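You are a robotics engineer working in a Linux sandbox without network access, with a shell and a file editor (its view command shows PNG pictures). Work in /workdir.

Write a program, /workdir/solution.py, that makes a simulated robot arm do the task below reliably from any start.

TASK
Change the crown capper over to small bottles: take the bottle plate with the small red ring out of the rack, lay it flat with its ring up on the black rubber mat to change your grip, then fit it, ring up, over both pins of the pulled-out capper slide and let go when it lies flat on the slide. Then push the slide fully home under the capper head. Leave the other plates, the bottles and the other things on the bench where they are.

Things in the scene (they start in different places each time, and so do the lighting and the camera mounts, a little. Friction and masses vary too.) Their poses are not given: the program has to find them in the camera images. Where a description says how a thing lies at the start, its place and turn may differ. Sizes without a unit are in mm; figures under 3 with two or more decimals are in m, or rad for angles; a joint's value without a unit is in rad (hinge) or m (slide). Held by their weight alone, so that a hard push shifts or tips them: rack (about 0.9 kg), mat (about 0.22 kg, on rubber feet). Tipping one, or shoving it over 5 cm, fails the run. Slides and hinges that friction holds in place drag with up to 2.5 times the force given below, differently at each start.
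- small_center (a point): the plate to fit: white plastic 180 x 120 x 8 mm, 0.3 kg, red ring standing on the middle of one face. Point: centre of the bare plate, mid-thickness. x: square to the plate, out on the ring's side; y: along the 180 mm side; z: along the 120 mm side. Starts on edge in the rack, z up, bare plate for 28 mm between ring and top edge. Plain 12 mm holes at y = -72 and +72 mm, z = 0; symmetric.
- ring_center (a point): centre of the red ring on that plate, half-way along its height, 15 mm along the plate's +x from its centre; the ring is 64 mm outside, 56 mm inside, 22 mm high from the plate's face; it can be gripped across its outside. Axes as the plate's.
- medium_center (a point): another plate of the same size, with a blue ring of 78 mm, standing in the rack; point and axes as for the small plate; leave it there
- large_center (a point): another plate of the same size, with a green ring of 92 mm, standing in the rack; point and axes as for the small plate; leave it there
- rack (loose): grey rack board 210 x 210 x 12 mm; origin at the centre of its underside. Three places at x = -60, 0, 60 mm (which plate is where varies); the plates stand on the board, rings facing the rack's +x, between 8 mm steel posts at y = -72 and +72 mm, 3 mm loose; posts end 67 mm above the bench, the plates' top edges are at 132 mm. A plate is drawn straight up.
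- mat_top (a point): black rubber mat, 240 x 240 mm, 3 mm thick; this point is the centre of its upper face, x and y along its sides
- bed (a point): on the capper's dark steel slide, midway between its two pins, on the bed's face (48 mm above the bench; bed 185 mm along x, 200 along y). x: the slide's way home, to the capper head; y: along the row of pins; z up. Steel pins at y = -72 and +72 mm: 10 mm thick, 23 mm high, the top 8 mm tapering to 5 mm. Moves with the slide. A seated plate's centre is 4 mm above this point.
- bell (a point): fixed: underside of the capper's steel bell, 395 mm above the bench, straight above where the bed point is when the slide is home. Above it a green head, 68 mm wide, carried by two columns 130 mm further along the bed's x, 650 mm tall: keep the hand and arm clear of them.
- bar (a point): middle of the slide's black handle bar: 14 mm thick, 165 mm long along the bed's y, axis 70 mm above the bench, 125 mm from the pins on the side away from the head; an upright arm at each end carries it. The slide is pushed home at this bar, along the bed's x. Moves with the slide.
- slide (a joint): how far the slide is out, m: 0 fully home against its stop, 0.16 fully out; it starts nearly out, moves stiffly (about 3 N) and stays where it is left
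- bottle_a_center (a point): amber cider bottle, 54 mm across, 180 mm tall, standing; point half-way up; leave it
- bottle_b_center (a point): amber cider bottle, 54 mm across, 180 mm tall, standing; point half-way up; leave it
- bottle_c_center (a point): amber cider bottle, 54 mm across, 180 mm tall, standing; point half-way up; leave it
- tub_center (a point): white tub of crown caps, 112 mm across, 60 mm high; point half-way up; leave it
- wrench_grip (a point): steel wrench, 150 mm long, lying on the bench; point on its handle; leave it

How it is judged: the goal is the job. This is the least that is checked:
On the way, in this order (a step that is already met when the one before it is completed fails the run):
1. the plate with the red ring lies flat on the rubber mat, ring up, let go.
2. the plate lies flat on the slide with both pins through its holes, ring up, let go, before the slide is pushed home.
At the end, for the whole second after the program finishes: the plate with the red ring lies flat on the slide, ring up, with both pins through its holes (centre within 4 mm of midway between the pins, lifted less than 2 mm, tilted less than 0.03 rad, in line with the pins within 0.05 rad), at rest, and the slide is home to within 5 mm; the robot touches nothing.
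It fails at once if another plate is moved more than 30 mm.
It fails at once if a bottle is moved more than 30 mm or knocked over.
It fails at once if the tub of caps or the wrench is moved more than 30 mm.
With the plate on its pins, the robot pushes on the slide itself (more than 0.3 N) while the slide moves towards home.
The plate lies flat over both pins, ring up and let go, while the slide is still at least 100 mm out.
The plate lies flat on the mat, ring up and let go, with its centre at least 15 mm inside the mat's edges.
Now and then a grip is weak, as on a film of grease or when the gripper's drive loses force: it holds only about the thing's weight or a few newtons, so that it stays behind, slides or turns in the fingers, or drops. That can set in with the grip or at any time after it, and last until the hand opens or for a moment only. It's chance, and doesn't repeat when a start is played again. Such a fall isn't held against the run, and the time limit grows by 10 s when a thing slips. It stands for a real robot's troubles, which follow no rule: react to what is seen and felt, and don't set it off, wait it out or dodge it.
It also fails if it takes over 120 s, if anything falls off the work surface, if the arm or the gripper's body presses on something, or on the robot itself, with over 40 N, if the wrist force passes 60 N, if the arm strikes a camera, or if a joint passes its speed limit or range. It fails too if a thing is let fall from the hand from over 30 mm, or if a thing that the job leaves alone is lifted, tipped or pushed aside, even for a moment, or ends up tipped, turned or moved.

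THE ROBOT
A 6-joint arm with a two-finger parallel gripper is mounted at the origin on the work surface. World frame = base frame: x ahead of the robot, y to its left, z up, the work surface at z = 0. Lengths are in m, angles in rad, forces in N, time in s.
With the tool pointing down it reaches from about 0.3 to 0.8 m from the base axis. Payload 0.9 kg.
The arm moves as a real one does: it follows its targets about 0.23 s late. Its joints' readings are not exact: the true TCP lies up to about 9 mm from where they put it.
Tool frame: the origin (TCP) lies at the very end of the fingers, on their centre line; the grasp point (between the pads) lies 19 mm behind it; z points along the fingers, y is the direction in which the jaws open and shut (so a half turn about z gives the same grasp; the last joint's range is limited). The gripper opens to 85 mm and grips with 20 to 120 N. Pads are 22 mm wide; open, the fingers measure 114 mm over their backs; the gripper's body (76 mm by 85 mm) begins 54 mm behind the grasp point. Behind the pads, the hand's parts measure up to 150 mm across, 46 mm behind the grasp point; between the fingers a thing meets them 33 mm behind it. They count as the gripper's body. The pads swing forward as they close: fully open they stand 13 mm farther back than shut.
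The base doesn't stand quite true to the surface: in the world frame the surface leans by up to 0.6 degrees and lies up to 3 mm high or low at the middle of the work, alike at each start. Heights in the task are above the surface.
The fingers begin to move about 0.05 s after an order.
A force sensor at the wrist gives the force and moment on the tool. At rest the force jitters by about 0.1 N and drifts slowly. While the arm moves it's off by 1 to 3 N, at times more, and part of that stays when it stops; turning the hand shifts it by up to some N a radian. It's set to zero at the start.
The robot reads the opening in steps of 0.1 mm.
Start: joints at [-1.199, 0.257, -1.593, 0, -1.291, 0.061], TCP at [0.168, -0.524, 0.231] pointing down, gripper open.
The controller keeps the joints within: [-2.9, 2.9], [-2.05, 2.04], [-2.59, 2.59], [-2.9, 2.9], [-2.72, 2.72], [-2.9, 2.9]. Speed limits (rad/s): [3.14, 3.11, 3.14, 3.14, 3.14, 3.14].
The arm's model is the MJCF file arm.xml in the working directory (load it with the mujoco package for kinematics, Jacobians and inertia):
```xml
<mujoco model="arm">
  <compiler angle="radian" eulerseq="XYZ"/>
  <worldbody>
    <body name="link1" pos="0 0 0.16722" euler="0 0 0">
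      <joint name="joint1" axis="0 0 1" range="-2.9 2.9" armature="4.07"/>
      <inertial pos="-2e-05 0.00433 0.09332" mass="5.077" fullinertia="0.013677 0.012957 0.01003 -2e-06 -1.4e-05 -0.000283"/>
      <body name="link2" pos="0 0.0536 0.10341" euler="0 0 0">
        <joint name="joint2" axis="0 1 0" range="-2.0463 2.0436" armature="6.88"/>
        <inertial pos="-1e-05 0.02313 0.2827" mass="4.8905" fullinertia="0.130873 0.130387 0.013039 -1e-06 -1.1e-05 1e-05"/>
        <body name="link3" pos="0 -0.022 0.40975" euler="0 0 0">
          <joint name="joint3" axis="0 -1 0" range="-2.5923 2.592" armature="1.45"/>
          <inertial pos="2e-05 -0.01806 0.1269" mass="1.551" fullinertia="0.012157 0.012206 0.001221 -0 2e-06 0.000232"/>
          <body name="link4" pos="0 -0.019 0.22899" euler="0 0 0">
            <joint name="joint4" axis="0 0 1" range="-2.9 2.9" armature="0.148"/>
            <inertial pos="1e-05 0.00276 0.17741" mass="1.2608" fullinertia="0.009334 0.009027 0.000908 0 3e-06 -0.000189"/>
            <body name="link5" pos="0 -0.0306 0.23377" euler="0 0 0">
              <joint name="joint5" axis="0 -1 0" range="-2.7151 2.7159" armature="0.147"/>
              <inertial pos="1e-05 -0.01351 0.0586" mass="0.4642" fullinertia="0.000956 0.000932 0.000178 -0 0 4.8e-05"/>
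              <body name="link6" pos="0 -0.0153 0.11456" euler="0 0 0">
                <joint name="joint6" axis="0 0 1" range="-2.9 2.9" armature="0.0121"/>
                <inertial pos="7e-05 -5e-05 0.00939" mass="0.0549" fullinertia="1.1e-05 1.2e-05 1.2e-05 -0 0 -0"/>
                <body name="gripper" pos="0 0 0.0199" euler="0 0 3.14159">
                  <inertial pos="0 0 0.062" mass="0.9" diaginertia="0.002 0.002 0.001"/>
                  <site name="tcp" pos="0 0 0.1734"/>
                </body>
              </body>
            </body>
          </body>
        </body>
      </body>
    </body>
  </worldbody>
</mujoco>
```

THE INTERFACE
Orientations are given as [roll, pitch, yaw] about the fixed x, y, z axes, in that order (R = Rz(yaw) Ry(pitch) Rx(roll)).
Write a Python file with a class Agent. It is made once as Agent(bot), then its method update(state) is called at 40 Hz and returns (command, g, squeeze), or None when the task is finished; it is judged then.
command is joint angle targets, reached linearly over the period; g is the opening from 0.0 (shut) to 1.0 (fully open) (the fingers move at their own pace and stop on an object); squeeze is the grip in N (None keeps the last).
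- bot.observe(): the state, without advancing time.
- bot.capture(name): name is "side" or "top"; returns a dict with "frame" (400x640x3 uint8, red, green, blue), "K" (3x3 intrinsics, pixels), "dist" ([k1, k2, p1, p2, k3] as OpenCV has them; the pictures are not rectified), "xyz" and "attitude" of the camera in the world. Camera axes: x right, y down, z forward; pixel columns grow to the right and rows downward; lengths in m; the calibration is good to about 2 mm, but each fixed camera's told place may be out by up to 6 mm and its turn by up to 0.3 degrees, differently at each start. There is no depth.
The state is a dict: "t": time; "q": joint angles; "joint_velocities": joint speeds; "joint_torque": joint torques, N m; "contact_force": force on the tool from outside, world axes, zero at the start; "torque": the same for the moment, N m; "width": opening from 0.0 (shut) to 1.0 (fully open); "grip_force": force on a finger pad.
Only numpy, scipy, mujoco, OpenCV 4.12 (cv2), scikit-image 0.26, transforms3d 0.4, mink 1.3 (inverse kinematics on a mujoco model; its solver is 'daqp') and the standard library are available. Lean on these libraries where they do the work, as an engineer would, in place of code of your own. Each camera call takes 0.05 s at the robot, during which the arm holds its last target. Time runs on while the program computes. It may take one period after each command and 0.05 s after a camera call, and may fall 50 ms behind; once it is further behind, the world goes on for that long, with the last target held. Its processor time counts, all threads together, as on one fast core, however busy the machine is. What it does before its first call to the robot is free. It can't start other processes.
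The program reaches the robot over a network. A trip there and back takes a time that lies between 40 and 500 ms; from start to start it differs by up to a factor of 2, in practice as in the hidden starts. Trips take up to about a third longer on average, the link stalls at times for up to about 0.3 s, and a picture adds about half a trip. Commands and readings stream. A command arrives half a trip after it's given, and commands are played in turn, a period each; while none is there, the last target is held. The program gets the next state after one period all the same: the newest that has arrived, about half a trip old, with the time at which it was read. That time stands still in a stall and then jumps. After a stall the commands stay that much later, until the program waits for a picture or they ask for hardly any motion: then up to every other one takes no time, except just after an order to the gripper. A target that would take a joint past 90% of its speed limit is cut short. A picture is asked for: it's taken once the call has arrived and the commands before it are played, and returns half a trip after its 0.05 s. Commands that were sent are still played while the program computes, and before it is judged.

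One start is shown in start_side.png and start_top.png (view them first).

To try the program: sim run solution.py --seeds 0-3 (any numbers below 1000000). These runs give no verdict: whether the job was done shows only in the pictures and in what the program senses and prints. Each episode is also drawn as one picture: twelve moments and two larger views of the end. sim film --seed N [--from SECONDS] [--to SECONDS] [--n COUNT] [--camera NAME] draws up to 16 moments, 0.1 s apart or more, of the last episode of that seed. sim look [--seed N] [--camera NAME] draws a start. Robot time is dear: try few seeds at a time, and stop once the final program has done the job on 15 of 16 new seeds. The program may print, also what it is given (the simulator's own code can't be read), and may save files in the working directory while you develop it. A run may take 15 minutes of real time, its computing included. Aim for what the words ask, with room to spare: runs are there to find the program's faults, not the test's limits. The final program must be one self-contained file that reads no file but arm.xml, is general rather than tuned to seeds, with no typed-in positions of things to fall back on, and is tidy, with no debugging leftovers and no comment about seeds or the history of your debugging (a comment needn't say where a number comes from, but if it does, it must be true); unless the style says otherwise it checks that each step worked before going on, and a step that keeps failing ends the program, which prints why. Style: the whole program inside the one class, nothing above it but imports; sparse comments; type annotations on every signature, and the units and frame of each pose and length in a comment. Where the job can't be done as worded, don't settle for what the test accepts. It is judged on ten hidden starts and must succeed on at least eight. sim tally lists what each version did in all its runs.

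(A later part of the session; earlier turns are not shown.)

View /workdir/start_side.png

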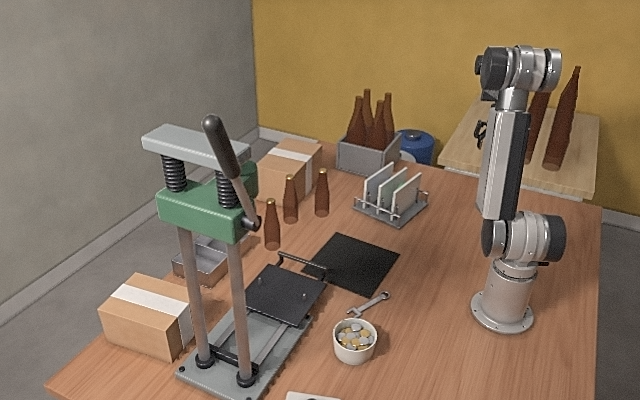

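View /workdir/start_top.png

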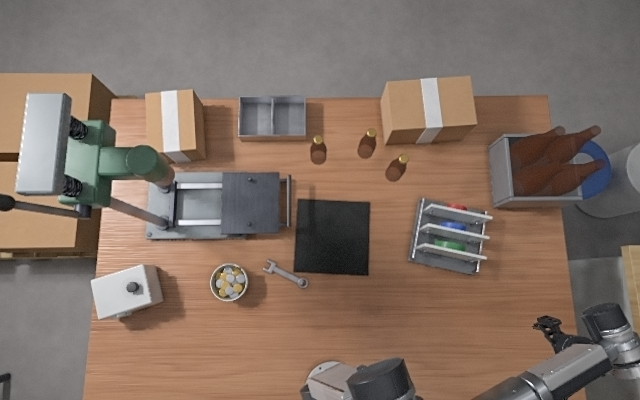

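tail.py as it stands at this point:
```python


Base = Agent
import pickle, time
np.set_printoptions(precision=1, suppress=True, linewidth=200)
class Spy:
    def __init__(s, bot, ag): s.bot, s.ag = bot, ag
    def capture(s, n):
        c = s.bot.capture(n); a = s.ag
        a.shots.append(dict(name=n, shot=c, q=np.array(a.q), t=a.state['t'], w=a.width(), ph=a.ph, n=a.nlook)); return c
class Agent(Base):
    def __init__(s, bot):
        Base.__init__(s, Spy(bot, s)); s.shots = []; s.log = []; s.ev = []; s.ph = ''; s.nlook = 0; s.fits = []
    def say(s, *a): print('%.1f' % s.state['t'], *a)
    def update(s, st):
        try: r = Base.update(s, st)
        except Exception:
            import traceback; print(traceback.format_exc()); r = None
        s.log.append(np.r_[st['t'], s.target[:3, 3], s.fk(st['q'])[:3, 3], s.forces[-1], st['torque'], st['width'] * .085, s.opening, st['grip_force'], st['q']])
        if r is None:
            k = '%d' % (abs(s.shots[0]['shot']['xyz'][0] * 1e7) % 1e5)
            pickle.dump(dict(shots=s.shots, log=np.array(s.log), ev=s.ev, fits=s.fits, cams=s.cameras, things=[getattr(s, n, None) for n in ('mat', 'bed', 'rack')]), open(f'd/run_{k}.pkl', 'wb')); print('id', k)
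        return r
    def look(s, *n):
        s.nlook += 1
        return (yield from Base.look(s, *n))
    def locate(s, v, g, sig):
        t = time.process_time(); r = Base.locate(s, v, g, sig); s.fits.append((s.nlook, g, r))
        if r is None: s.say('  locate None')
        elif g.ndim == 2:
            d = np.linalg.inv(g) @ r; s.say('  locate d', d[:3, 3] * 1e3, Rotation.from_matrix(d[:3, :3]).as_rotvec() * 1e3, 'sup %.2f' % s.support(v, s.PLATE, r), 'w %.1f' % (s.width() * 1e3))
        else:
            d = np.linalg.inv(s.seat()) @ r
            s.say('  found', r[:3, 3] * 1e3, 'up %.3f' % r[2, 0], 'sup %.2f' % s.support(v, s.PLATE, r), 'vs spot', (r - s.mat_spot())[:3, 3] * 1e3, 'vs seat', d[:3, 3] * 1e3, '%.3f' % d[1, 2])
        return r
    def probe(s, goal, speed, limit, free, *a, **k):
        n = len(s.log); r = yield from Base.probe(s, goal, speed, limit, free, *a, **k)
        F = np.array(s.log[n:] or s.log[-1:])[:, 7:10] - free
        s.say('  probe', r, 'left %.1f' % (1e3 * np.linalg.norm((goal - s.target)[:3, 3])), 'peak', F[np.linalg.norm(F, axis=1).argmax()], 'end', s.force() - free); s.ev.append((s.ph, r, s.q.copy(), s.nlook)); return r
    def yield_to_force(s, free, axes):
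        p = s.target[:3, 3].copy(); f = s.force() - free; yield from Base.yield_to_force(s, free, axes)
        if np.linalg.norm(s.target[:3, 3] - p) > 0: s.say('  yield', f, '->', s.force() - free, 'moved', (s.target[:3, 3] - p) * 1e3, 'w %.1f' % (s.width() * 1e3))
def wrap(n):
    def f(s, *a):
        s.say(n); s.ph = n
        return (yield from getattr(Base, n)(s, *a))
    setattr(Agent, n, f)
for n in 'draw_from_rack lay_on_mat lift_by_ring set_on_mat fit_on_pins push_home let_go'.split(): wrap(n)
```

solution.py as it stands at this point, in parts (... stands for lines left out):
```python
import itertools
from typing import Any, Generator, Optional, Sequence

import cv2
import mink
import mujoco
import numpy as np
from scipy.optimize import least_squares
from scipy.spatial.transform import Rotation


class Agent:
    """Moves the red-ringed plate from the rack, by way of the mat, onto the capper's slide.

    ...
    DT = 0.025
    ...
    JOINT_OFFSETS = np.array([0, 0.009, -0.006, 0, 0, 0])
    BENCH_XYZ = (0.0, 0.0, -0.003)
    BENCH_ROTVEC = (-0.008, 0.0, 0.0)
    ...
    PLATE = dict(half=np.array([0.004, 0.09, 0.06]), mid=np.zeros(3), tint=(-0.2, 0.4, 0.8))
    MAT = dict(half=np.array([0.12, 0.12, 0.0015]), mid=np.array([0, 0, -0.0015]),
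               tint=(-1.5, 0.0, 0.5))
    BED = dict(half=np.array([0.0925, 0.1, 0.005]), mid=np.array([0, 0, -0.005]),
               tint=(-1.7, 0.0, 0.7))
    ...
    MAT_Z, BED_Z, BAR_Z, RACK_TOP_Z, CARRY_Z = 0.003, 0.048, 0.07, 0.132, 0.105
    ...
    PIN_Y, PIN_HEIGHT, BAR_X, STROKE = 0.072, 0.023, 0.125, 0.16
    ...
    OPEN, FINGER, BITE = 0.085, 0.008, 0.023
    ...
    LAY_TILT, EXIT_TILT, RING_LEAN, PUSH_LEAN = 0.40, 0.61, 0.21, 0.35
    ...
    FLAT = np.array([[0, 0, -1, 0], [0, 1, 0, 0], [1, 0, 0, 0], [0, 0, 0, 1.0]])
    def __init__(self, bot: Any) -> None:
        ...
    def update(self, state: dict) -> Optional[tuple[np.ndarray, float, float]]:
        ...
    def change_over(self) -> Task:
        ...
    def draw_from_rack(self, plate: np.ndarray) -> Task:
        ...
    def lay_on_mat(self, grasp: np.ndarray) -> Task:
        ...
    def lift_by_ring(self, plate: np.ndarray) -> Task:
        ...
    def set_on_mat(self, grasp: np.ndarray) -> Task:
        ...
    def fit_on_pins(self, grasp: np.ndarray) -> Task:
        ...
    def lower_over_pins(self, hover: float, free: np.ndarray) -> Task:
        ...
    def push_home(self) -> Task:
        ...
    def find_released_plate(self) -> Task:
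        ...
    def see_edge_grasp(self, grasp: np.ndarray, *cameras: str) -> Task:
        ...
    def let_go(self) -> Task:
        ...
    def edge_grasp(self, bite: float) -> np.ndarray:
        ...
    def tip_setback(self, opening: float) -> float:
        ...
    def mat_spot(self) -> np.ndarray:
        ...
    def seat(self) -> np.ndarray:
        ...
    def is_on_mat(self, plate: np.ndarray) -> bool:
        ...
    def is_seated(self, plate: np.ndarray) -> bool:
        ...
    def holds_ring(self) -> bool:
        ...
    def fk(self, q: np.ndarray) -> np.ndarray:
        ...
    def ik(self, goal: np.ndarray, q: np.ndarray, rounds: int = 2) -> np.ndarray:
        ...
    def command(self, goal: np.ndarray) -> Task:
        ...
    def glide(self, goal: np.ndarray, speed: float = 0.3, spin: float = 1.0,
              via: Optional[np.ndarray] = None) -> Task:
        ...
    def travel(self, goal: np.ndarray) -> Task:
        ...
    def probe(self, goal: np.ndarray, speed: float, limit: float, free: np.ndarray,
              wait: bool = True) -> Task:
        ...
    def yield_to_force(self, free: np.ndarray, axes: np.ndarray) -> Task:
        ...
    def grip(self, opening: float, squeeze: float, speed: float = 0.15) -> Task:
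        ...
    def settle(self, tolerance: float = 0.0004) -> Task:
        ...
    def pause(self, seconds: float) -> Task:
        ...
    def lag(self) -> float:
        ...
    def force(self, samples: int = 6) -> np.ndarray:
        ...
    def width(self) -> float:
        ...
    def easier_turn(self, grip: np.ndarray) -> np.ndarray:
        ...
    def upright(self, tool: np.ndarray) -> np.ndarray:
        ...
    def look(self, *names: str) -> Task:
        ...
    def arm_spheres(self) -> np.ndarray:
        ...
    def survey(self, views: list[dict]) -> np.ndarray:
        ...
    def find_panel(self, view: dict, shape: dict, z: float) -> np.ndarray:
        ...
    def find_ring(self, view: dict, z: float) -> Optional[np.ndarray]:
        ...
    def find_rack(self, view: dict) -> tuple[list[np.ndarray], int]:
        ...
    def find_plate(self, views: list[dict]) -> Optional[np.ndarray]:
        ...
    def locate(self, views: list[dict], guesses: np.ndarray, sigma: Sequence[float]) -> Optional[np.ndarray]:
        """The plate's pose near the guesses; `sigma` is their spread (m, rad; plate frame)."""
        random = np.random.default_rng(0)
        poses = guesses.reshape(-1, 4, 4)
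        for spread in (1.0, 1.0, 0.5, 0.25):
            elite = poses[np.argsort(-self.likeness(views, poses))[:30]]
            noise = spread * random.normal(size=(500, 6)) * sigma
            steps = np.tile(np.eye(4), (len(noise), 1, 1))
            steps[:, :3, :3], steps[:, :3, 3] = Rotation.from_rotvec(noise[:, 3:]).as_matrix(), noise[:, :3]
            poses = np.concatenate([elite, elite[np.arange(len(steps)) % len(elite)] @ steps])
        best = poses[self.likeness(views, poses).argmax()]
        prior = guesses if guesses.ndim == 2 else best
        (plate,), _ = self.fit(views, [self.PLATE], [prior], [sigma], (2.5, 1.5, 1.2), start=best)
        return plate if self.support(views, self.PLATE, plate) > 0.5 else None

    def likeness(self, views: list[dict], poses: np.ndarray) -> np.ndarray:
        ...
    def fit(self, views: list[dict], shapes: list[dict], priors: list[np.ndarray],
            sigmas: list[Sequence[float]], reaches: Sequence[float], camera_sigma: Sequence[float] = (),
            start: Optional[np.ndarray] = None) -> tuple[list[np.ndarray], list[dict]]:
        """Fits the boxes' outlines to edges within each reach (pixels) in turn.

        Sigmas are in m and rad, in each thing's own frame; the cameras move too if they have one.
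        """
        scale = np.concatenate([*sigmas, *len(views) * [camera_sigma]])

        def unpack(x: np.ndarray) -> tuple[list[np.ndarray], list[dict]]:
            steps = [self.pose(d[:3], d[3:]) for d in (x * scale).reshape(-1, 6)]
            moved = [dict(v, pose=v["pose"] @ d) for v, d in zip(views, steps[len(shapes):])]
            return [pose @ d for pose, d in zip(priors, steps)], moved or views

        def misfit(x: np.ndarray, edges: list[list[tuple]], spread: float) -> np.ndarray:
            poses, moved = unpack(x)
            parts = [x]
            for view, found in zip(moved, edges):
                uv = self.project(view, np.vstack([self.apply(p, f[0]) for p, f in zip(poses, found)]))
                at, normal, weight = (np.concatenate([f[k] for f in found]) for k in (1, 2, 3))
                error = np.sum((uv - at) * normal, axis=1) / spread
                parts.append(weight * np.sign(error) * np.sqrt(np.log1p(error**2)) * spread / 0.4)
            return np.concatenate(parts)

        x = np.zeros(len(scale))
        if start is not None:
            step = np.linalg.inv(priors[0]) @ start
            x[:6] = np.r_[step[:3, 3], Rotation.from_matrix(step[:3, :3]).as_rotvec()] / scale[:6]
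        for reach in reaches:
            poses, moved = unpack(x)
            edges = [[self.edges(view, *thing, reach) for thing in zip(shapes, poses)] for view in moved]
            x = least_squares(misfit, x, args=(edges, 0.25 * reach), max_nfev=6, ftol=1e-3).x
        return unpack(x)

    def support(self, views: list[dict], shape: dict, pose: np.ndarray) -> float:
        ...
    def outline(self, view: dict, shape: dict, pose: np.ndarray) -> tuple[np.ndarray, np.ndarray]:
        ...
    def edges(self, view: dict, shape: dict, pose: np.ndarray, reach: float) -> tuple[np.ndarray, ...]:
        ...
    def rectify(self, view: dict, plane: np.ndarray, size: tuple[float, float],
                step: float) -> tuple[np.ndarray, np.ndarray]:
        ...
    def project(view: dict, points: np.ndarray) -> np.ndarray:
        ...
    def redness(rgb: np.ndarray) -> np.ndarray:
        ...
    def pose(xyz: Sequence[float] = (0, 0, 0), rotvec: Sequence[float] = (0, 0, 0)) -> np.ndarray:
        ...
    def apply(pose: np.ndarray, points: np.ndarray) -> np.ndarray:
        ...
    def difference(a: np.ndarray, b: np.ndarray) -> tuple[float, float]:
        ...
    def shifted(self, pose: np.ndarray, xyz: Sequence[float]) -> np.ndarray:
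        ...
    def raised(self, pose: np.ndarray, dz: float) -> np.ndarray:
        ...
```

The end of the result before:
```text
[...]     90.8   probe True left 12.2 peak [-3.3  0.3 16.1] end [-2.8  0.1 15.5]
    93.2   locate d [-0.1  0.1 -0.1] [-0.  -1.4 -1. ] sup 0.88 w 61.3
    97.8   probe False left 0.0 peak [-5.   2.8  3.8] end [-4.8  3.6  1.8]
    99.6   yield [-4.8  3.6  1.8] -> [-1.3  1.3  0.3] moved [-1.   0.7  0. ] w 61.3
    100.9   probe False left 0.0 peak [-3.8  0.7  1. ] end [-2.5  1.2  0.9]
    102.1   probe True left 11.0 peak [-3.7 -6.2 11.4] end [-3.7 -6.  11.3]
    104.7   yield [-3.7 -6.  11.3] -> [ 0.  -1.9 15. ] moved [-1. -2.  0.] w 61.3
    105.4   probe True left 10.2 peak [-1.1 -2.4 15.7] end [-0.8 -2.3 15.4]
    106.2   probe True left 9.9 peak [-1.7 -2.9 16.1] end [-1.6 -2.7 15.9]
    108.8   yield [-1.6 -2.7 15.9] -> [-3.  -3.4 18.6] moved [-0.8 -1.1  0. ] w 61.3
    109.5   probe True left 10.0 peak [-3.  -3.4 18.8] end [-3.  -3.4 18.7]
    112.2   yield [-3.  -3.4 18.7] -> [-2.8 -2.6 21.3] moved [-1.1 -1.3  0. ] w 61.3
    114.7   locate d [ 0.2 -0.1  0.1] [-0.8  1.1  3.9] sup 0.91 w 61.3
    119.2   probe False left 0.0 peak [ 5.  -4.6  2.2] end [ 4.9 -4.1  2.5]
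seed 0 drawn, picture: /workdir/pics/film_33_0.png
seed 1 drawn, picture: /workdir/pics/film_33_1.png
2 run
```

```bash
cd /workdir; cat > show.py <<'E'
import pickle,sys,numpy as np,cv2
from solution import Agent
np.set_printoptions(precision=1,suppress=True,linewidth=220)
def load(k):
    D=pickle.load(open(f'd/run_{k}.pkl','rb')); return D
def views(D,n,cams=True):
    class B:
        def capture(s,nm): return [x for x in D['shots'] if x['n']==n and x['name']==nm][0]['shot']
    a=Agent(B()); S=[x for x in D['shots'] if x['n']==n]
    a.q=S[0]['q']; a.target=a.fk(a.q); a.state=dict(q=a.q,width=S[0]['w']/.085,t=0)
    if cams: a.cameras=D['cams']
    a.mat,a.bed,a.rack=D['things']
    g=a.look(*[x['name'] for x in S])
    try:
        while True: next(g)
    except StopIteration as e: return a,e.value
def draw(a,v,P,shape=None,k=4,h=50):
    shape=shape or a.PLATE
    o=a.project(v,P[:3,3]).astype(int)-h
    im=cv2.resize(cv2.getRectSubPix(np.clip(v['rgb'],0,255).astype(np.uint8),(2*h,2*h),tuple((o+h-.5).astype(float))),None,fx=k,fy=k,interpolation=cv2.INTER_CUBIC)
    f=a.edges(v,shape,P,1.2)
    for p in a.project(v,a.apply(P,f[0])): cv2.circle(im,tuple(((p-o+.5)*k).astype(int)),1,(0,255,0),-1)
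    for p in f[1][f[3]>0]: cv2.circle(im,tuple(((p-o+.5)*k).astype(int)),1,(255,0,255),-1)
    return im
if __name__=='__main__':
    D=load(sys.argv[1])
    if sys.argv[2]=='log':
        L=D['log']; m=(L[:,0]>=float(sys.argv[3]))&(L[:,0]<=float(sys.argv[4]))
        for r in L[m][::int(sys.argv[5])]: print('%.2f'%r[0],r[1:4]*1e3,r[4:7]*1e3,r[7:10],r[10:13]*100,r[13:15]*1e3,r[15].round(1))
    elif sys.argv[2]=='peak':
        L=D['log']; F=L[:,7:10]; from scipy.ndimage import median_filter
        i=np.linalg.norm(F,axis=1).argmax(); print(L[i,0],F[i])
    else:
        ims=[]
        for n,g,r in D['fits'][int(sys.argv[3]):int(sys.argv[4])]:
            a,vs=views(D,n); P=r if r is not None else g.reshape(-1,4,4)[0]
            ims+=[draw(a,v,P) for v in vs]
        while len(ims)%4: ims.append(ims[0]*0)
        cv2.imwrite('d/z.png',np.vstack([np.hstack(ims[i:i+4]) for i in range(0,len(ims),4)])[...,::-1])
E
python show.py 39161 peak; python show.py 39161 log 5.5 24 6; python show.py 39161 pic 0 8; ls d/run*
```

View /workdir/d/z.png

```text
58.675 [-17.3  -5.9  62.7]
5.50 [ 530.6 -337.5  109.1] [ 530.7 -337.4  117.8] [ 1.4 -0.9 -0.4] [-0.7 -6.2  0.5] [32. 32.] 0.0
5.66 [ 530.6 -337.5  109.1] [ 530.7 -337.4  113.9] [ 2.  -0.6 -0.1] [-1.6 -6.7  0.2] [32. 32.] 0.0
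5.80 [ 530.6 -337.5  109.1] [ 530.6 -337.3  111. ] [ 1.9 -0.4 -0.4] [-0.2 -5.4  0.3] [32. 32.] 0.0
5.94 [ 530.6 -337.5  109.1] [ 530.7 -337.3  109.8] [ 2.1 -0.7 -0.4] [-0.7 -6.4  0.1] [32. 32.] 0.0
6.11 [ 530.6 -337.5  109.1] [ 530.7 -337.3  109.4] [ 1.9 -0.4 -0.3] [ 0.2 -6.2  0.2] [32.  27.2] 0.0
6.23 [ 530.6 -337.5  109.1] [ 530.7 -337.3  109.2] [ 1.9 -0.5 -0.4] [-0.3 -6.7 -0. ] [32. 20.] 0.0
6.38 [ 530.6 -337.5  109.1] [ 530.7 -337.3  109.1] [ 2.2 -0.3 -0.6] [ 0.3 -6.7  0.4] [28.8 14. ] 0.0
6.56 [ 530.6 -337.5  109.1] [ 530.7 -337.3  109.1] [ 1.9 -0.6 -0.5] [ 0.2 -6.7  0.6] [20.3 14. ] 0.0
6.70 [ 530.6 -337.5  109.1] [ 530.7 -337.3  109.1] [ 2.  -0.3 -0.3] [ 0.2 -6.5  0.3] [14.2 14. ] 0.0
6.86 [ 530.6 -337.5  109.1] [ 530.7 -337.3  109.1] [ 1.7 -0.3 -0.4] [ 0.2 -6.1  0.3] [14.  12.9] 0.0
7.01 [ 530.6 -337.5  109.1] [ 530.7 -337.3  109.1] [ 1.9 -0.4 -0.3] [-0.2 -6.7  0.4] [14.   5.9] 0.0
7.16 [ 530.6 -337.5  109.1] [ 530.7 -337.3  109.1] [ 1.6 -0.1 -0.2] [ 0.3 -4.   0.7] [13.2  0. ] 0.0
7.29 [ 530.6 -337.5  109.1] [ 530.5 -337.4  109.1] [-4.4  1.1  6.1] [ 33.7 152.   16.2] [7.8 0. ] 28.1
7.46 [ 530.6 -337.5  109.1] [ 529.9 -337.6  109.2] [-4.  -0.8  6.3] [ -1.1 146.4  25.7] [6.3 0. ] 78.7
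7.59 [ 529.9 -337.5  109.1] [ 529.9 -337.6  109.2] [-3.4 -0.8  5.7] [  1.2 136.2  24.2] [6.3 0. ] 78.6
7.76 [ 529.9 -337.5  109.1] [ 529.9 -337.6  109.2] [-3.4 -0.7  5.6] [  1.1 136.1  25.1] [6.3 0. ] 78.6
7.89 [ 529.9 -337.5  109.1] [ 529.8 -337.6  109.2] [-3.1 -1.3  7.5] [-10.8 138.2  25.3] [6.3 0. ] 75.9
8.05 [ 529.9 -337.5  109.1] [ 529.7 -337.5  109. ] [-2.4 -1.7  7.7] [-20.9 116.5  24.3] [6.6 0. ] 69.2
8.21 [ 529.9 -337.5  109.1] [ 529.6 -337.5  109. ] [-2.2 -2.1  8.1] [-26.6 110.6  24.1] [6.6 0. ] 69.2
8.33 [ 529.9 -337.5  109.1] [ 529.6 -337.5  109. ] [-2.1 -2.3  7.9] [-26.3 110.4  23.4] [6.6 0. ] 69.2
8.50 [ 529.4 -337.5  109.1] [ 529.6 -337.5  109. ] [-2.1 -2.1  8. ] [-26.3 110.5  24.2] [6.6 0. ] 69.2
8.66 [ 529.4 -337.5  109.1] [ 529.6 -337.5  109. ] [-2.2 -2.2  8. ] [-26.4 110.   24.2] [6.6 0. ] 69.3
8.80 [ 529.4 -337.5  109.1] [ 529.3 -337.3  108.7] [-1.3 -2.2  8.1] [-27.1  86.6  22.8] [6.6 0. ] 69.2
8.96 [ 529.4 -337.5  109.1] [ 529.2 -337.3  108.5] [-1.2 -1.8  7.6] [-19.7  82.7  22.6] [6.6 0. ] 69.3
9.10 [ 529.4 -337.5  109.1] [ 529.2 -337.3  108.5] [-1.3 -1.6  8.3] [-19.4  82.2  22.2] [6.6 0. ] 69.3
9.19 [ 529.  -337.5  109.1] [ 529.2 -337.3  108.5] [-1.4 -1.8  8.3] [-19.5  81.5  22.6] [6.6 0. ] 69.3
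9.40 [ 529.  -337.5  109.1] [ 529.2 -337.3  108.5] [-1.1 -1.8  8.2] [-18.8  81.9  22.5] [6.6 0. ] 69.3
9.54 [ 529.  -337.5  109.1] [ 529.2 -337.3  108.5] [-1.2 -1.7  8.1] [-19.4  82.1  19.7] [6.6 0. ] 69.3
9.69 [ 529.  -337.5  109.1] [ 529.1 -337.2  108.2] [-0.7 -1.8  7.8] [-18.8  68.7  19.6] [6.6 0. ] 69.3
9.86 [ 529.  -337.5  109.1] [ 529.1 -337.2  108.2] [-1.1 -1.9  8.3] [-16.7  68.7  19.6] [6.6 0. ] 69.3
9.98 [ 529.  -337.5  109.1] [ 529.  -337.2  108.1] [-0.8 -2.1  7.7] [-21.6  65.   19.5] [6.6 0. ] 69.3
10.16 [ 529.  -337.5  110.7] [ 528.9 -337.2  108.1] [-0.4 -0.8  8. ] [-0.9 55.8 19.3] [6.6 0. ] 69.2
10.30 [ 529.  -337.5  125.8] [ 528.9 -337.2  108.1] [-0.5 -1.   8.1] [-1.2 56.3 19.6] [6.6 0. ] 69.2
10.45 [ 529.  -337.5  134.1] [ 528.9 -337.2  108.1] [-0.5 -0.8  7.9] [-0.9 57.2 18.6] [6.6 0. ] 69.2
10.57 [ 529.  -337.5  134.1] [ 528.6 -337.   108.3] [ 0.7 -1.4 -3.2] [-7.9 24.9 11.1] [6.6 0. ] 67.4
10.75 [ 529.  -337.5  134.1] [ 527.3 -336.2  119.8] [ 1.3 -1.5 -1.9] [-1.5 -4.7 -0.6] [6.6 0. ] 67.1
10.87 [ 529.  -337.5  134.1] [ 528.3 -337.2  128. ] [ 0.3 -1.  -2.6] [-3.3 16.2  5.6] [6.6 0. ] 67.0
11.05 [ 529.  -337.5  134.1] [ 528.4 -337.4  132. ] [ 1.1 -0.5 -3.2] [-3.4 24.6  8. ] [6.6 0. ] 66.9
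11.20 [ 529.  -337.5  134.1] [ 528.5 -337.4  133.1] [ 0.  -0.4 -3.7] [-2.4 33.1 11. ] [6.6 0. ] 66.8
11.74 [ 529.  -337.5  138. ] [ 528.8 -337.5  134. ] [-0.5 -0.4 -3.6] [ 1.1 52.1 16.3] [6.6 0. ] 66.7
11.88 [ 529.  -337.5  163.9] [ 528.9 -337.5  134. ] [-0.7 -0.6 -3.6] [-1.6 56.9 17.8] [6.6 0. ] 66.7
12.03 [ 529.  -337.5  201.1] [ 528.9 -337.4  134.2] [-0.2 -0.7 -4.1] [ 0.7 48.4 15.3] [6.6 0. ] 66.5
12.19 [ 529.  -337.5  234.6] [ 528.8 -337.4  141.6] [ 0.5 -1.  -4.1] [-1.6 32.8 11.7] [6.6 0. ] 67.5
12.33 [ 529.  -337.5  249.1] [ 529.1 -337.7  162.5] [ 0.5 -0.  -2.8] [-1.8 40.7 11.7] [6.4 0. ] 67.5
12.49 [ 525.3 -318.   251.8] [ 530.4 -338.5  196.1] [ 1.   1.2 -2.9] [-0.9 -6.1  0.2] [6.4 0. ] 67.5
12.62 [ 515.9 -268.8  257.6] [ 530.6 -338.9  222.9] [ 1.4 -0.3 -2.1] [-1.3 -4.1 -0.6] [6.4 0. ] 67.5
12.80 [ 503.7 -205.3  262.3] [ 529.5 -336.   242.2] [ 2.5 -1.7 -2.2] [-16.4 -17.2  -0. ] [6.4 0. ] 67.5
12.89 [ 491.6 -142.1  261.9] [ 526.6 -325.3  247.6] [ 1.3 -2.3 -2.9] [-14.6  -2.2  -0.5] [6.4 0. ] 67.5
13.09 [483.1 -97.7 256. ] [ 518.1 -273.4  257.4] [ 2.6 -0.7 -2.5] [-15.9  10.5  -1.9] [6.4 0. ] 67.5
13.25 [479.  -76.3 250.1] [ 507.9 -212.5  263.4] [ 1.5  0.5 -1.2] [-13.9  25.8  -0.3] [6.4 0. ] 67.5
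13.38 [475.8 -59.4 242.6] [ 498.  -159.9  264. ] [ 0.7  0.5 -1.4] [-12.4  42.1   3.1] [6.4 0. ] 67.6
13.50 [473.4 -46.8 233.9] [ 490.2 -123.   261.5] [-1.3  1.5 -0.7] [-19.   53.    5.7] [6.4 0. ] 67.6
13.68 [471.7 -38.1 224.6] [482.3 -85.1 254.5] [-0.3  0.4  0.1] [-33.7  64.2   3.3] [6.4 0. ] 67.6
13.82 [470.7 -32.8 215.4] [478.5 -67.3 248.4] [-2.5 -1.1 -0.2] [-39.4  69.2   3. ] [6.4 0. ] 67.6
14.00 [470.  -29.  202.1] [475.4 -50.8 239.9] [-2.1  0.5  1.8] [-45.1  71.5   2. ] [6.4 0. ] 67.7
14.14 [469.8 -28.5 194. ] [473.5 -41.5 231.7] [-2.3  0.8  0.1] [-49.6  78.3   4.5] [6.4 0. ] 67.7
14.29 [469.8 -28.5 183.7] [472.3 -34.6 222.2] [-2.6  0.3  1.2] [-54.5  78.3   4.8] [6.4 0. ] 67.7
14.42 [469.8 -28.5 152.8] [471.6 -30.9 212. ] [-2.8 -0.4  0.1] [-59.5  82.1   6.6] [6.4 0. ] 67.7
14.59 [469.8 -28.5 114.8] [471.4 -30.  200.3] [-3.3 -0.4  0.1] [-63.9  83.5   4.9] [6.4 0. ] 67.7
14.72 [469.8 -28.5  83.9] [472.3 -30.2 191. ] [-3.7 -1.6  1.5] [-59.6  77.9   5.2] [6.4 0. ] 67.7
14.88 [469.8 -28.5  73.8] [473.3 -30.7 166.9] [-4.2 -1.8 -0.2] [-61.1  79.9   4.7] [6.4 0. ] 67.7
15.05 [469.8 -28.5  73.8] [472.2 -29.2 130.5] [-4.5 -1.4  1.3] [-65.3  85.3   6.6] [6.4 0. ] 67.7
15.19 [469.8 -28.5  73.8] [471.2 -28.2 102.3] [-2.5 -0.1  0.7] [-67.1  86.1   5.2] [6.4 0. ] 67.7
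15.32 [469.8 -28.5  73.8] [470.7 -28.   86.8] [-4.5 -0.2 -0.6] [-67.3  86.9   7.7] [6.4 0. ] 67.7
15.50 [469.8 -28.5  73.8] [470.6 -28.4  78.7] [-3.6 -1.   0.7] [-66.2  83.9   5.8] [6.4 0. ] 67.7
15.64 [469.8 -28.5  73.8] [470.3 -28.5  76.1] [-2.7 -0.8  0.3] [-64.6  84.    4. ] [6.4 0. ] 67.7
15.76 [469.8 -28.5  73.8] [470.1 -28.5  75. ] [-2.8 -0.4  0.5] [-65.3  83.    5.1] [6.4 0. ] 67.7
16.68 [468.7 -28.6  68.4] [469.9 -28.5  73.8] [-3.7 -0.3  0.7] [-64.8  82.3   6.1] [6.4 0. ] 67.7
16.81 [466.1 -29.   56. ] [469.8 -28.5  73.8] [-3.9 -0.1  0.5] [-63.9  83.1   6.2] [6.4 0. ] 67.7
17.00 [464.9 -29.2  50.5] [470.5 -29.5  72.3] [-3.2 -1.   1.3] [-61.7  75.4  -0.2] [6.4 0. ] 67.7
17.12 [464.9 -29.2  49.7] [469.2 -29.6  66.7] [-4.1 -0.3  2.3] [-64.   79.1   5.8] [6.4 0. ] 67.7
17.30 [464.9 -29.2  49. ] [466.6 -29.4  56.2] [-4.6 -0.5  0.4] [-71.4  81.6   6.4] [6.4 0. ] 67.7
17.44 [464.9 -29.2  48.2] [465.5 -29.3  52.1] [-4.2 -1.5  0. ] [-70.9  78.6   4.9] [6.4 0. ] 67.8
17.59 [464.9 -29.2  47.5] [465.2 -29.3  50.5] [-4.2 -0.7 -0. ] [-72.1  79.4   6.5] [6.4 0. ] 67.8
17.72 [464.9 -29.2  46.7] [465.1 -29.2  49.6] [-4.6 -0.2  0.4] [-71.1  77.3   7.3] [6.4 0. ] 67.8
17.88 [464.9 -29.2  46. ] [465.  -29.2  48.6] [-4.  -0.5  0.5] [-70.8  77.2   7.1] [6.4 0. ] 67.8
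18.03 [464.9 -29.2  45.2] [464.9 -29.1  47.7] [-3.7 -0.9  1.1] [-69.6  76.1   5.5] [6.4 0. ] 67.8
18.19 [464.9 -29.2  44.5] [464.7 -29.   46.9] [-4.1 -1.2  0.6] [-70.7  77.    6.3] [6.4 0. ] 67.8
18.34 [464.9 -29.2  43.7] [464.6 -29.   46.2] [-3.8 -2.   1.9] [-52.3  58.9  -7.2] [6.4 0. ] 67.9
18.48 [464.9 -29.2  43. ] [464.7 -29.   45.8] [-4.4 -2.6  3.2] [-30.  43.  -4.] [6.4 0. ] 68.0
18.62 [464.7 -29.   45.7] [464.8 -29.   45.3] [-5.7 -2.7  4.9] [-10.2  25.3   2.1] [6.4 0. ] 68.3
18.76 [464.7 -29.   45.7] [464.9 -29.   44.7] [-6.5 -2.9  6.2] [9.3 4.3 7.3] [6.4 0. ] 68.5
18.94 [464.7 -29.   45.7] [464.9 -29.   44.4] [-6.9 -3.9  7.2] [20.6 -9.   8.4] [6.4 0. ] 68.8
19.09 [464.7 -29.   45.7] [464.9 -29.   44.4] [-7.1 -3.9  6.9] [ 14.  -10.6  13.2] [6.4 0. ] 68.9
19.25 [464.7 -29.   45.7] [465.  -29.1  44.7] [-4.5  0.2  4. ] [-2.  16.2 25.4] [6.4 7.4] 68.1
19.39 [464.7 -29.   45.7] [465.1 -29.3  45.2] [-3.5 -0.1  2. ] [-28.3  39.6  10.4] [ 6.4 13.2] 67.7
19.55 [464.7 -29.   45.7] [465.1 -29.4  45.6] [-3.6 -0.9  1.3] [-48.7  54.8   4.8] [ 8.2 19.1] 0.6
19.70 [464.7 -29.   45.7] [465.1 -29.5  45.8] [-3.6 -0.5  1.5] [-47.6  54.4   6.9] [13.9 22. ] 0.6
19.82 [464.7 -29.   45.7] [465.1 -29.5  45.8] [-3.5 -0.3  2.1] [-44.2  51.    8.4] [17.8 22. ] 0.6
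20.00 [464.7 -29.   45.7] [465.1 -29.5  45.8] [-3.3 -0.2  2. ] [-44.7  50.6   6.6] [21.9 22. ] 0.5
20.12 [464.4 -29.2  44.9] [465.1 -29.5  45.9] [-3.4 -0.1  2. ] [-44.3  50.1   6.7] [21.9 22. ] 0.5
20.27 [462.9 -30.5  40.1] [464.9 -29.3  45.8] [-3.6 -1.2  1.9] [-48.8  50.1   1.3] [21.9 22. ] 0.6
20.44 [460.5 -32.4  32.8] [464.8 -29.2  45.7] [-3.3 -0.7  2.1] [-46.6  49.2   1.7] [21.9 22. ] 0.5
20.58 [458.1 -34.3  25.5] [464.  -30.2  44.1] [-3.1 -0.3  2. ] [-43.8  50.8   8.8] [21.9 22. ] 0.5
20.74 [456.5 -35.5  20.6] [462.5 -31.   39.7] [-4.1 -0.7  1.1] [-43.   50.1   4. ] [21.9 22. ] 0.5
20.90 [455.4 -36.4  19.9] [460.2 -32.1  33.3] [-3.3 -0.6  0.7] [-43.2  51.9   4. ] [21.9 22. ] 0.5
21.02 [449.7 -41.1  19.9] [458.3 -33.3  28. ] [-3.5 -0.3  1.6] [-41.6  50.5   2.9] [21.9 22. ] 0.5
21.16 [441.2 -47.9  19.9] [457.  -34.4  23.9] [-2.8 -0.3  1.7] [-38.   51.5   4.5] [21.9 22. ] 0.5
21.35 [433.3 -54.2  19.9] [455.3 -36.1  21.3] [-2.9 -0.2  1.8] [-37.4  49.4   3.4] [21.9 22. ] 0.5
21.49 [429.1 -57.6  19.9] [450.4 -39.3  20.2] [-3.5  0.1  1. ] [-36.9  52.3   6.4] [21.9 22. ] 0.5
21.58 [427.3 -59.1  30. ] [445.9 -43.9  19.2] [-3.5  0.3  1. ] [-38.8  53.5   5.2] [21.9 22. ] 0.5
21.79 [422.2 -63.2  59.3] [436.1 -52.7  19.7] [-3.3  0.4  3. ] [-27.6  39.3   4.8] [21.9 22. ] 0.0
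21.94 [416.7 -67.6  91.4] [431.3 -56.1  20.7] [-2.8  0.3  2.7] [-29.   41.8   5.4] [21.9 22. ] 0.0
22.10 [413.5 -70.1 109.5] [427.2 -58.5  32.6] [-3.1 -1.1  2.9] [-29.9  42.    4.7] [21.9 22. ] 0.0
22.15 [413.5 -70.2 109.9] [426.  -59.7  39.7] [-3.  -0.   1.3] [-29.1  41.    4.9] [21.9 22. ] 0.0
22.39 [413.5 -70.2 109.9] [419.8 -66.8  83. ] [-3.9  0.5  2.5] [-26.4  37.6   4.4] [21.9 22. ] 0.0
22.52 [413.5 -70.2 109.9] [417.2 -69.1  97.8] [-3.1 -0.1  2.9] [-27.1  37.7   3.4] [21.9 22. ] 0.0
22.68 [413.5 -70.2 109.9] [414.8 -69.7 105.4] [-3.4 -0.7  2.7] [-28.1  40.    4.7] [21.9 22. ] 0.0
22.85 [413.5 -70.2 109.9] [413.8 -69.9 108.2] [-2.9  0.2  2.5] [-27.5  38.7   5.9] [21.9 22. ] 0.0
23.71 [413.6 -70.1 109.9] [413.4 -70.2 109.9] [-3.3 -0.4  2.4] [-28.1  39.5   4.4] [21.9 85. ] 0.0
23.95 [418.3 -66.5 109.9] [413.4 -70.2 109.9] [-3.2 -0.5  2.5] [-27.9  39.8   5. ] [21.9 85. ] 0.0
d/run_39161.pkl
```

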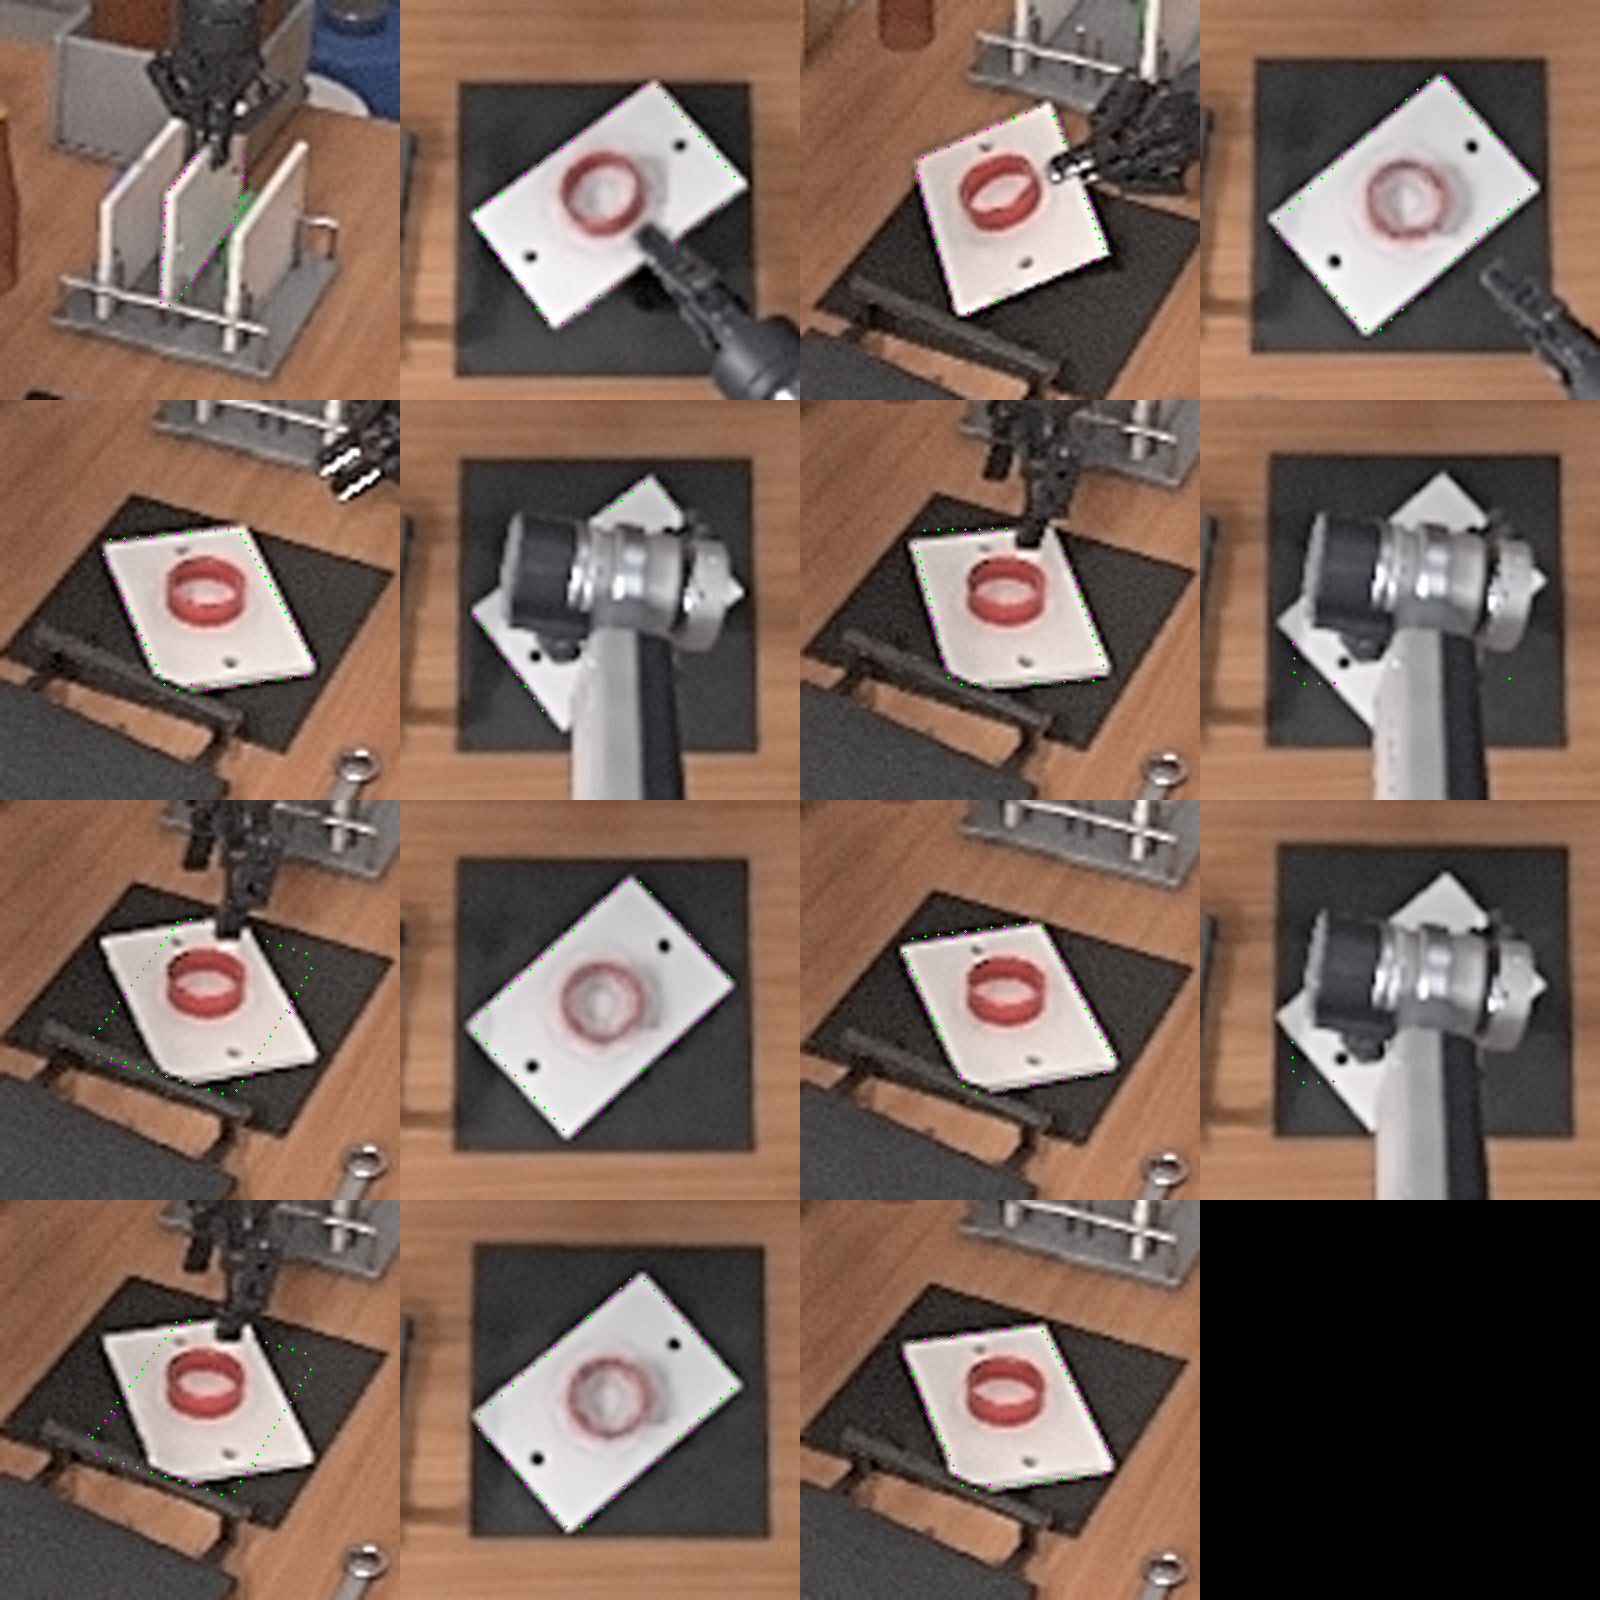

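```bash
cd /workdir; python - <<'E'
s=open('solution.py').read()
a=s.index("        def misfit(x: np.ndarray, edges"); b=s.index("        x = np.zeros(len(scale))")
s=s[:a]+'''        def errors(x: np.ndarray) -> np.ndarray:
            poses, moved = unpack(x)
            return np.concatenate([
                np.sum((self.project(view, self.apply(pose, points)) - at) * normal, axis=1)
                for view, found in zip(moved, edges) for pose, (points, at, normal, _) in zip(poses, found)])

'''+s[b:]
s=s.replace('''            x = least_squares(misfit, x, args=(edges, 0.25 * reach), max_nfev=6, ftol=1e-3).x
''','''            weights = np.concatenate([edge[3] for found in edges for edge in found]) / 0.4
            error, slope = errors(x), approx_fprime(x, errors, 1e-4)
            step = np.zeros_like(x)
            for spread in reach * np.array([1.0, 0.5, 0.3, 0.25, 0.25]):
                trust = weights**2 / (1 + ((error + slope @ step) / spread)**2)
                step = -np.linalg.solve(slope.T * trust @ slope + np.eye(len(x)), slope.T * trust @ error + x)
            x = x + step
''').replace("import least_squares","import approx_fprime")
s=s.replace("[sigma], (2.5, 1.5, 1.2), start=best)","[sigma], (3, 2.5, 1.5, 1.2), start=best)")
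open('solution.py','w').write(s)
E
cat > refit.py <<'E'
from show import *
import time
from scipy.spatial.transform import Rotation as R
D=load(sys.argv[1]); ims=[]
for n,g,r in D['fits']:
    a,vs=views(D,n); t=time.time()
    P=a.find_plate(vs) if g.ndim==3 else a.locate(vs,g,(.003,.006,.012,.1,.015,.015))
    if P is None: print(n,None); continue
    print(n,P[:3,3]*1e3,P[2,:3]*1e3,round(a.support(vs,a.PLATE,P),2),round(time.time()-t,2))
E
python refit.py 39161
cat > caltail.py <<'E'

class Agent(Agent):
    def change_over(s):
        s.q = np.array(s.state["q"]); s.target = s.fk(s.q)
        plate = s.survey((yield from s.look("top", "side")))
        g = yield from s.draw_from_rack(plate)
        if g is None: return
        s.ph = 'calA'
        def at(xyz, yaw, tilt, roll=0):
            return s.pose(xyz, (0, 0, yaw)) @ s.pose(rotvec=(0, tilt, 0)) @ s.pose(rotvec=(roll, 0, 0)) @ s.FLAT @ np.linalg.inv(g)
        for a in [((.5,-.3,.23),0,1.57),((.48,-.3,.25),-.9,1.57),((.5,-.05,.12),0,1.57),((.5,-.05,.12),1.3,1.57),((.5,.2,.17),.9,1.57),((.5,.2,.18),-.3,1.57),((.55,0,.2),.6,.9),((.58,-.2,.3),.4,.7),((.55,.15,.2),1.1,.6),((.52,0,.1),.8,.45)]:
            yield from s.glide(at(*a)); yield from s.settle(); yield from s.look('top','side')
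        yield from s.lay_on_mat(g)
        plate = yield from s.find_released_plate()
        g = yield from s.lift_by_ring(s.raised(plate,.003))
        if g is None: return
        s.ph = 'calB'
        for a in [((.5,0,.06),1.57,0),((.5,.2,.13),1.57,0),((.52,.26,.11),1.57,0),((.52,.2,.13),.5,0),((.45,.15,.14),2.3,0),((.5,-.1,.2),1.57,-.3)]:
            yield from s.glide(at(*a)); yield from s.settle(); yield from s.look('top','side')
        yield from s.set_on_mat(g)
        s.opening=0; s.ph='touch'
        down=s.pose(rotvec=(np.pi,0,0))@s.pose(rotvec=(0,0,np.pi/2))
        for p in [s.mat[:3,3]*[0,0,0]+[.3,-.15,0], s.bed[:3,3]]:
            T=s.easier_turn(s.shifted(down,p))
            yield from s.glide(s.raised(s.target,.16-s.target[2,3])); yield from s.glide(s.raised(T,.16-T[2,3])); yield from s.glide(s.raised(T,.007),.1); yield from s.settle()
            yield from s.probe(s.raised(T,-.006),.002,2.,s.force())
            s.ev.append(('touchq',p[2],np.array(s.state['q']),0))
        yield from s.glide(s.raised(s.target,.05))
E
sed -i "s/        if r is None:\$/        if r is None or (st['t'] > 118.5 and not s.dumped):\n            s.dumped = True/; s/s.nlook = 0; s.fits = \[\]/s.nlook = 0; s.fits = []; s.dumped = False/" tail.py
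cat solution.py tail.py caltail.py > cal.py; sim run cal.py --seeds 2-5
```

```text
2 [ 530.7 -334.3  100.2] [ -9.4 -20.4 999.7] 0.92 0.08
3 [503.3  -8.8  58.5] [922.3 -44.1 384. ] 0.83 0.11
4 [488.7 -12.3   8.6] [999.7 -15.6  16.3] 0.8 0.31
5 [496.8 -14.7   9. ] [999.5 -18.9  26.7] 0.9 0.27
6 [496.8 -14.7   9. ] [999.7 -18.3  17.4] 0.9 0.24
7 [496.6 -15.    8.7] [999.8 -15.3  14.6] 0.83 0.23
8 [497.5 -14.1   8.8] [999.4 -19.   28.4] 0.92 0.23
9 [497.2 -14.4   8.6] [999.6 -15.5  22.5] 0.83 0.26
10 [497.  -15.    8.9] [999.5 -18.2  25.8] 0.9 0.24
11 [503.2 273.8  78.8] [999.9 -12.    6.7] 0.96 0.07
12 [495.3 276.8  80.3] [1000.    -2.5    2.1] 0.95 0.07
13 [497.1 276.8  52.5] [999.9  11.4  10.7] 0.95 0.24
14 [519.3 434.1  54.2] [999.9  10.8   2.6] 0.86 0.08
seed 2: ran (17.61 s, 0.63 s of it while the program computed)
  peaks (forces smoothed over 0.04 s; joint_speed as a share of its limit): {'wrist_N': 36.77, 'joint_speed': 0.32}
  printed:
    0.8 draw_from_rack
    6.2   probe False left 0.0 peak [-0.2  0.  -1.6] end [ 0.2  0.1 -0.5]
    8.0   yield [-5.   0.8  5. ] -> [-2.  -0.5  1.5] moved [-0.6  0.   0. ] w 14.0
    11.4   yield [-4.2 -0.5  6.6] -> [-1.6 -0.1  1. ] moved [-1.4  0.1  0. ] w 7.6
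    14.6   probe True left 11.9 peak [ 0.5 10.1 35.7] end [ 0.1  5.2 25.2]
    id 79423
seed 3: ran (68.38 s, 0.73 s of it while the program computed)
  peaks (forces smoothed over 0.04 s; joint_speed as a share of its limit): {'wrist_N': 53.39, 'joint_speed': 0.52}
  printed:
    0.7 draw_from_rack
    6.1   probe False left 0.0 peak [ 0.9 -0.7  0.2] end [ 0.3 -0.  -0. ]
    9.3   locate d [ 2.1  2.2 -3.1] [57.1  0.4 10. ] sup 0.83 w 6.3
    39.4 lay_on_mat
    43.0   locate d [ 0.   1.8 -0.8] [-14.8  -9.5  19.6] sup 0.82 w 6.3
    45.5   probe True left 8.9 peak [-3.  -2.2  7.2] end [-2.2 -0.3  5.8]
    50.0   found [482.7 -57.1   9.4] up 1.000 sup 0.87 vs spot [-1.  -1.5  6.3] vs seat [-41.5  74.6 317.1] 0.851
    50.0 lift_by_ring
    55.3   probe False left 0.0 peak [ 0.4 -0.2  1. ] end [0.3 0.1 0.1]
    Stopped at 66.8 s: a pose is out of the arm's reach
    id 9757
seed 4: ran (69.26 s, 0.7 s of it while the program computed)
  peaks (forces smoothed over 0.04 s; joint_speed as a share of its limit): {'wrist_N': 49.92, 'joint_speed': 0.5}
  printed:
    0.8 draw_from_rack
    6.2   probe False left 0.0 peak [ 0.4 -0.9  0.7] end [ 0.2 -0.2 -0.3]
    10.3   yield [4.3 2.  8.2] -> [ 2.5  5.  10.7] moved [ 1.7  0.3 -0. ] w 6.3
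    11.8   locate d [-3.6 -1.3 -5.1] [17.7 -2.8 -7.3] sup 0.89 w 6.3
    40.6 lay_on_mat
    44.0   locate d [-0.6 -0.2  3.2] [-11.2 -20.7  13.7] sup 0.89 w 6.3
    46.5   probe True left 9.4 peak [-4.  -3.3  6.8] end [-2.9 -1.3  4.8]
    51.2   found [522.4 -45.7   8.3] up 1.000 sup 0.90 vs spot [-0.3 -0.9  6.2] vs seat [-42.7 -16.1 326.8] 0.806
    51.2 lift_by_ring
    56.7   probe False left 0.0 peak [-0.1 -1.4 -0.3] end [ 0.3 -0.7 -0.5]
    Stopped at 67.7 s: a pose is out of the arm's reach
    id 75619
seed 5: ran (75.71 s, 0.75 s of it while the program computed)
  peaks (forces smoothed over 0.04 s; joint_speed as a share of its limit): {'wrist_N': 45.13, 'joint_speed': 0.51}
  printed:
    1.0 draw_from_rack
    6.6   probe False left 0.0 peak [0.8 0.6 0.8] end [ 0.3  0.4 -0.1]
    10.2   locate d [1.6 2.  4.4] [-52.5 -20.4   2.5] sup 0.64 w 6.3
    43.5 lay_on_mat
    47.5   locate d [ 0.6 -1.9 -1.9] [-22.8   0.7  23.2] sup 0.90 w 6.3
    50.4   probe True left 7.9 peak [-4.9 -2.1  9.3] end [-4.9 -1.9  9. ]
    55.4   found [604.9 -23.6   9.1] up 0.999 sup 0.87 vs spot [-1.9 -0.2  7.1] vs seat [-41.8 -65.1 290.1] 0.861
    55.4 lift_by_ring
    61.0   probe False left 0.0 peak [ 0.9 -0.  -0.5] end [ 0.  -0.2 -0.1]
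    Stopped at 74.0 s: a pose is out of the arm's reach
    id 64105
seed 2 drawn, picture: /workdir/pics/film_37_2.png
seed 3 drawn, picture: /workdir/pics/film_37_3.png
seed 4 drawn, picture: /workdir/pics/film_37_4.png
seed 5 drawn, picture: /workdir/pics/film_37_5.png
4 run
```

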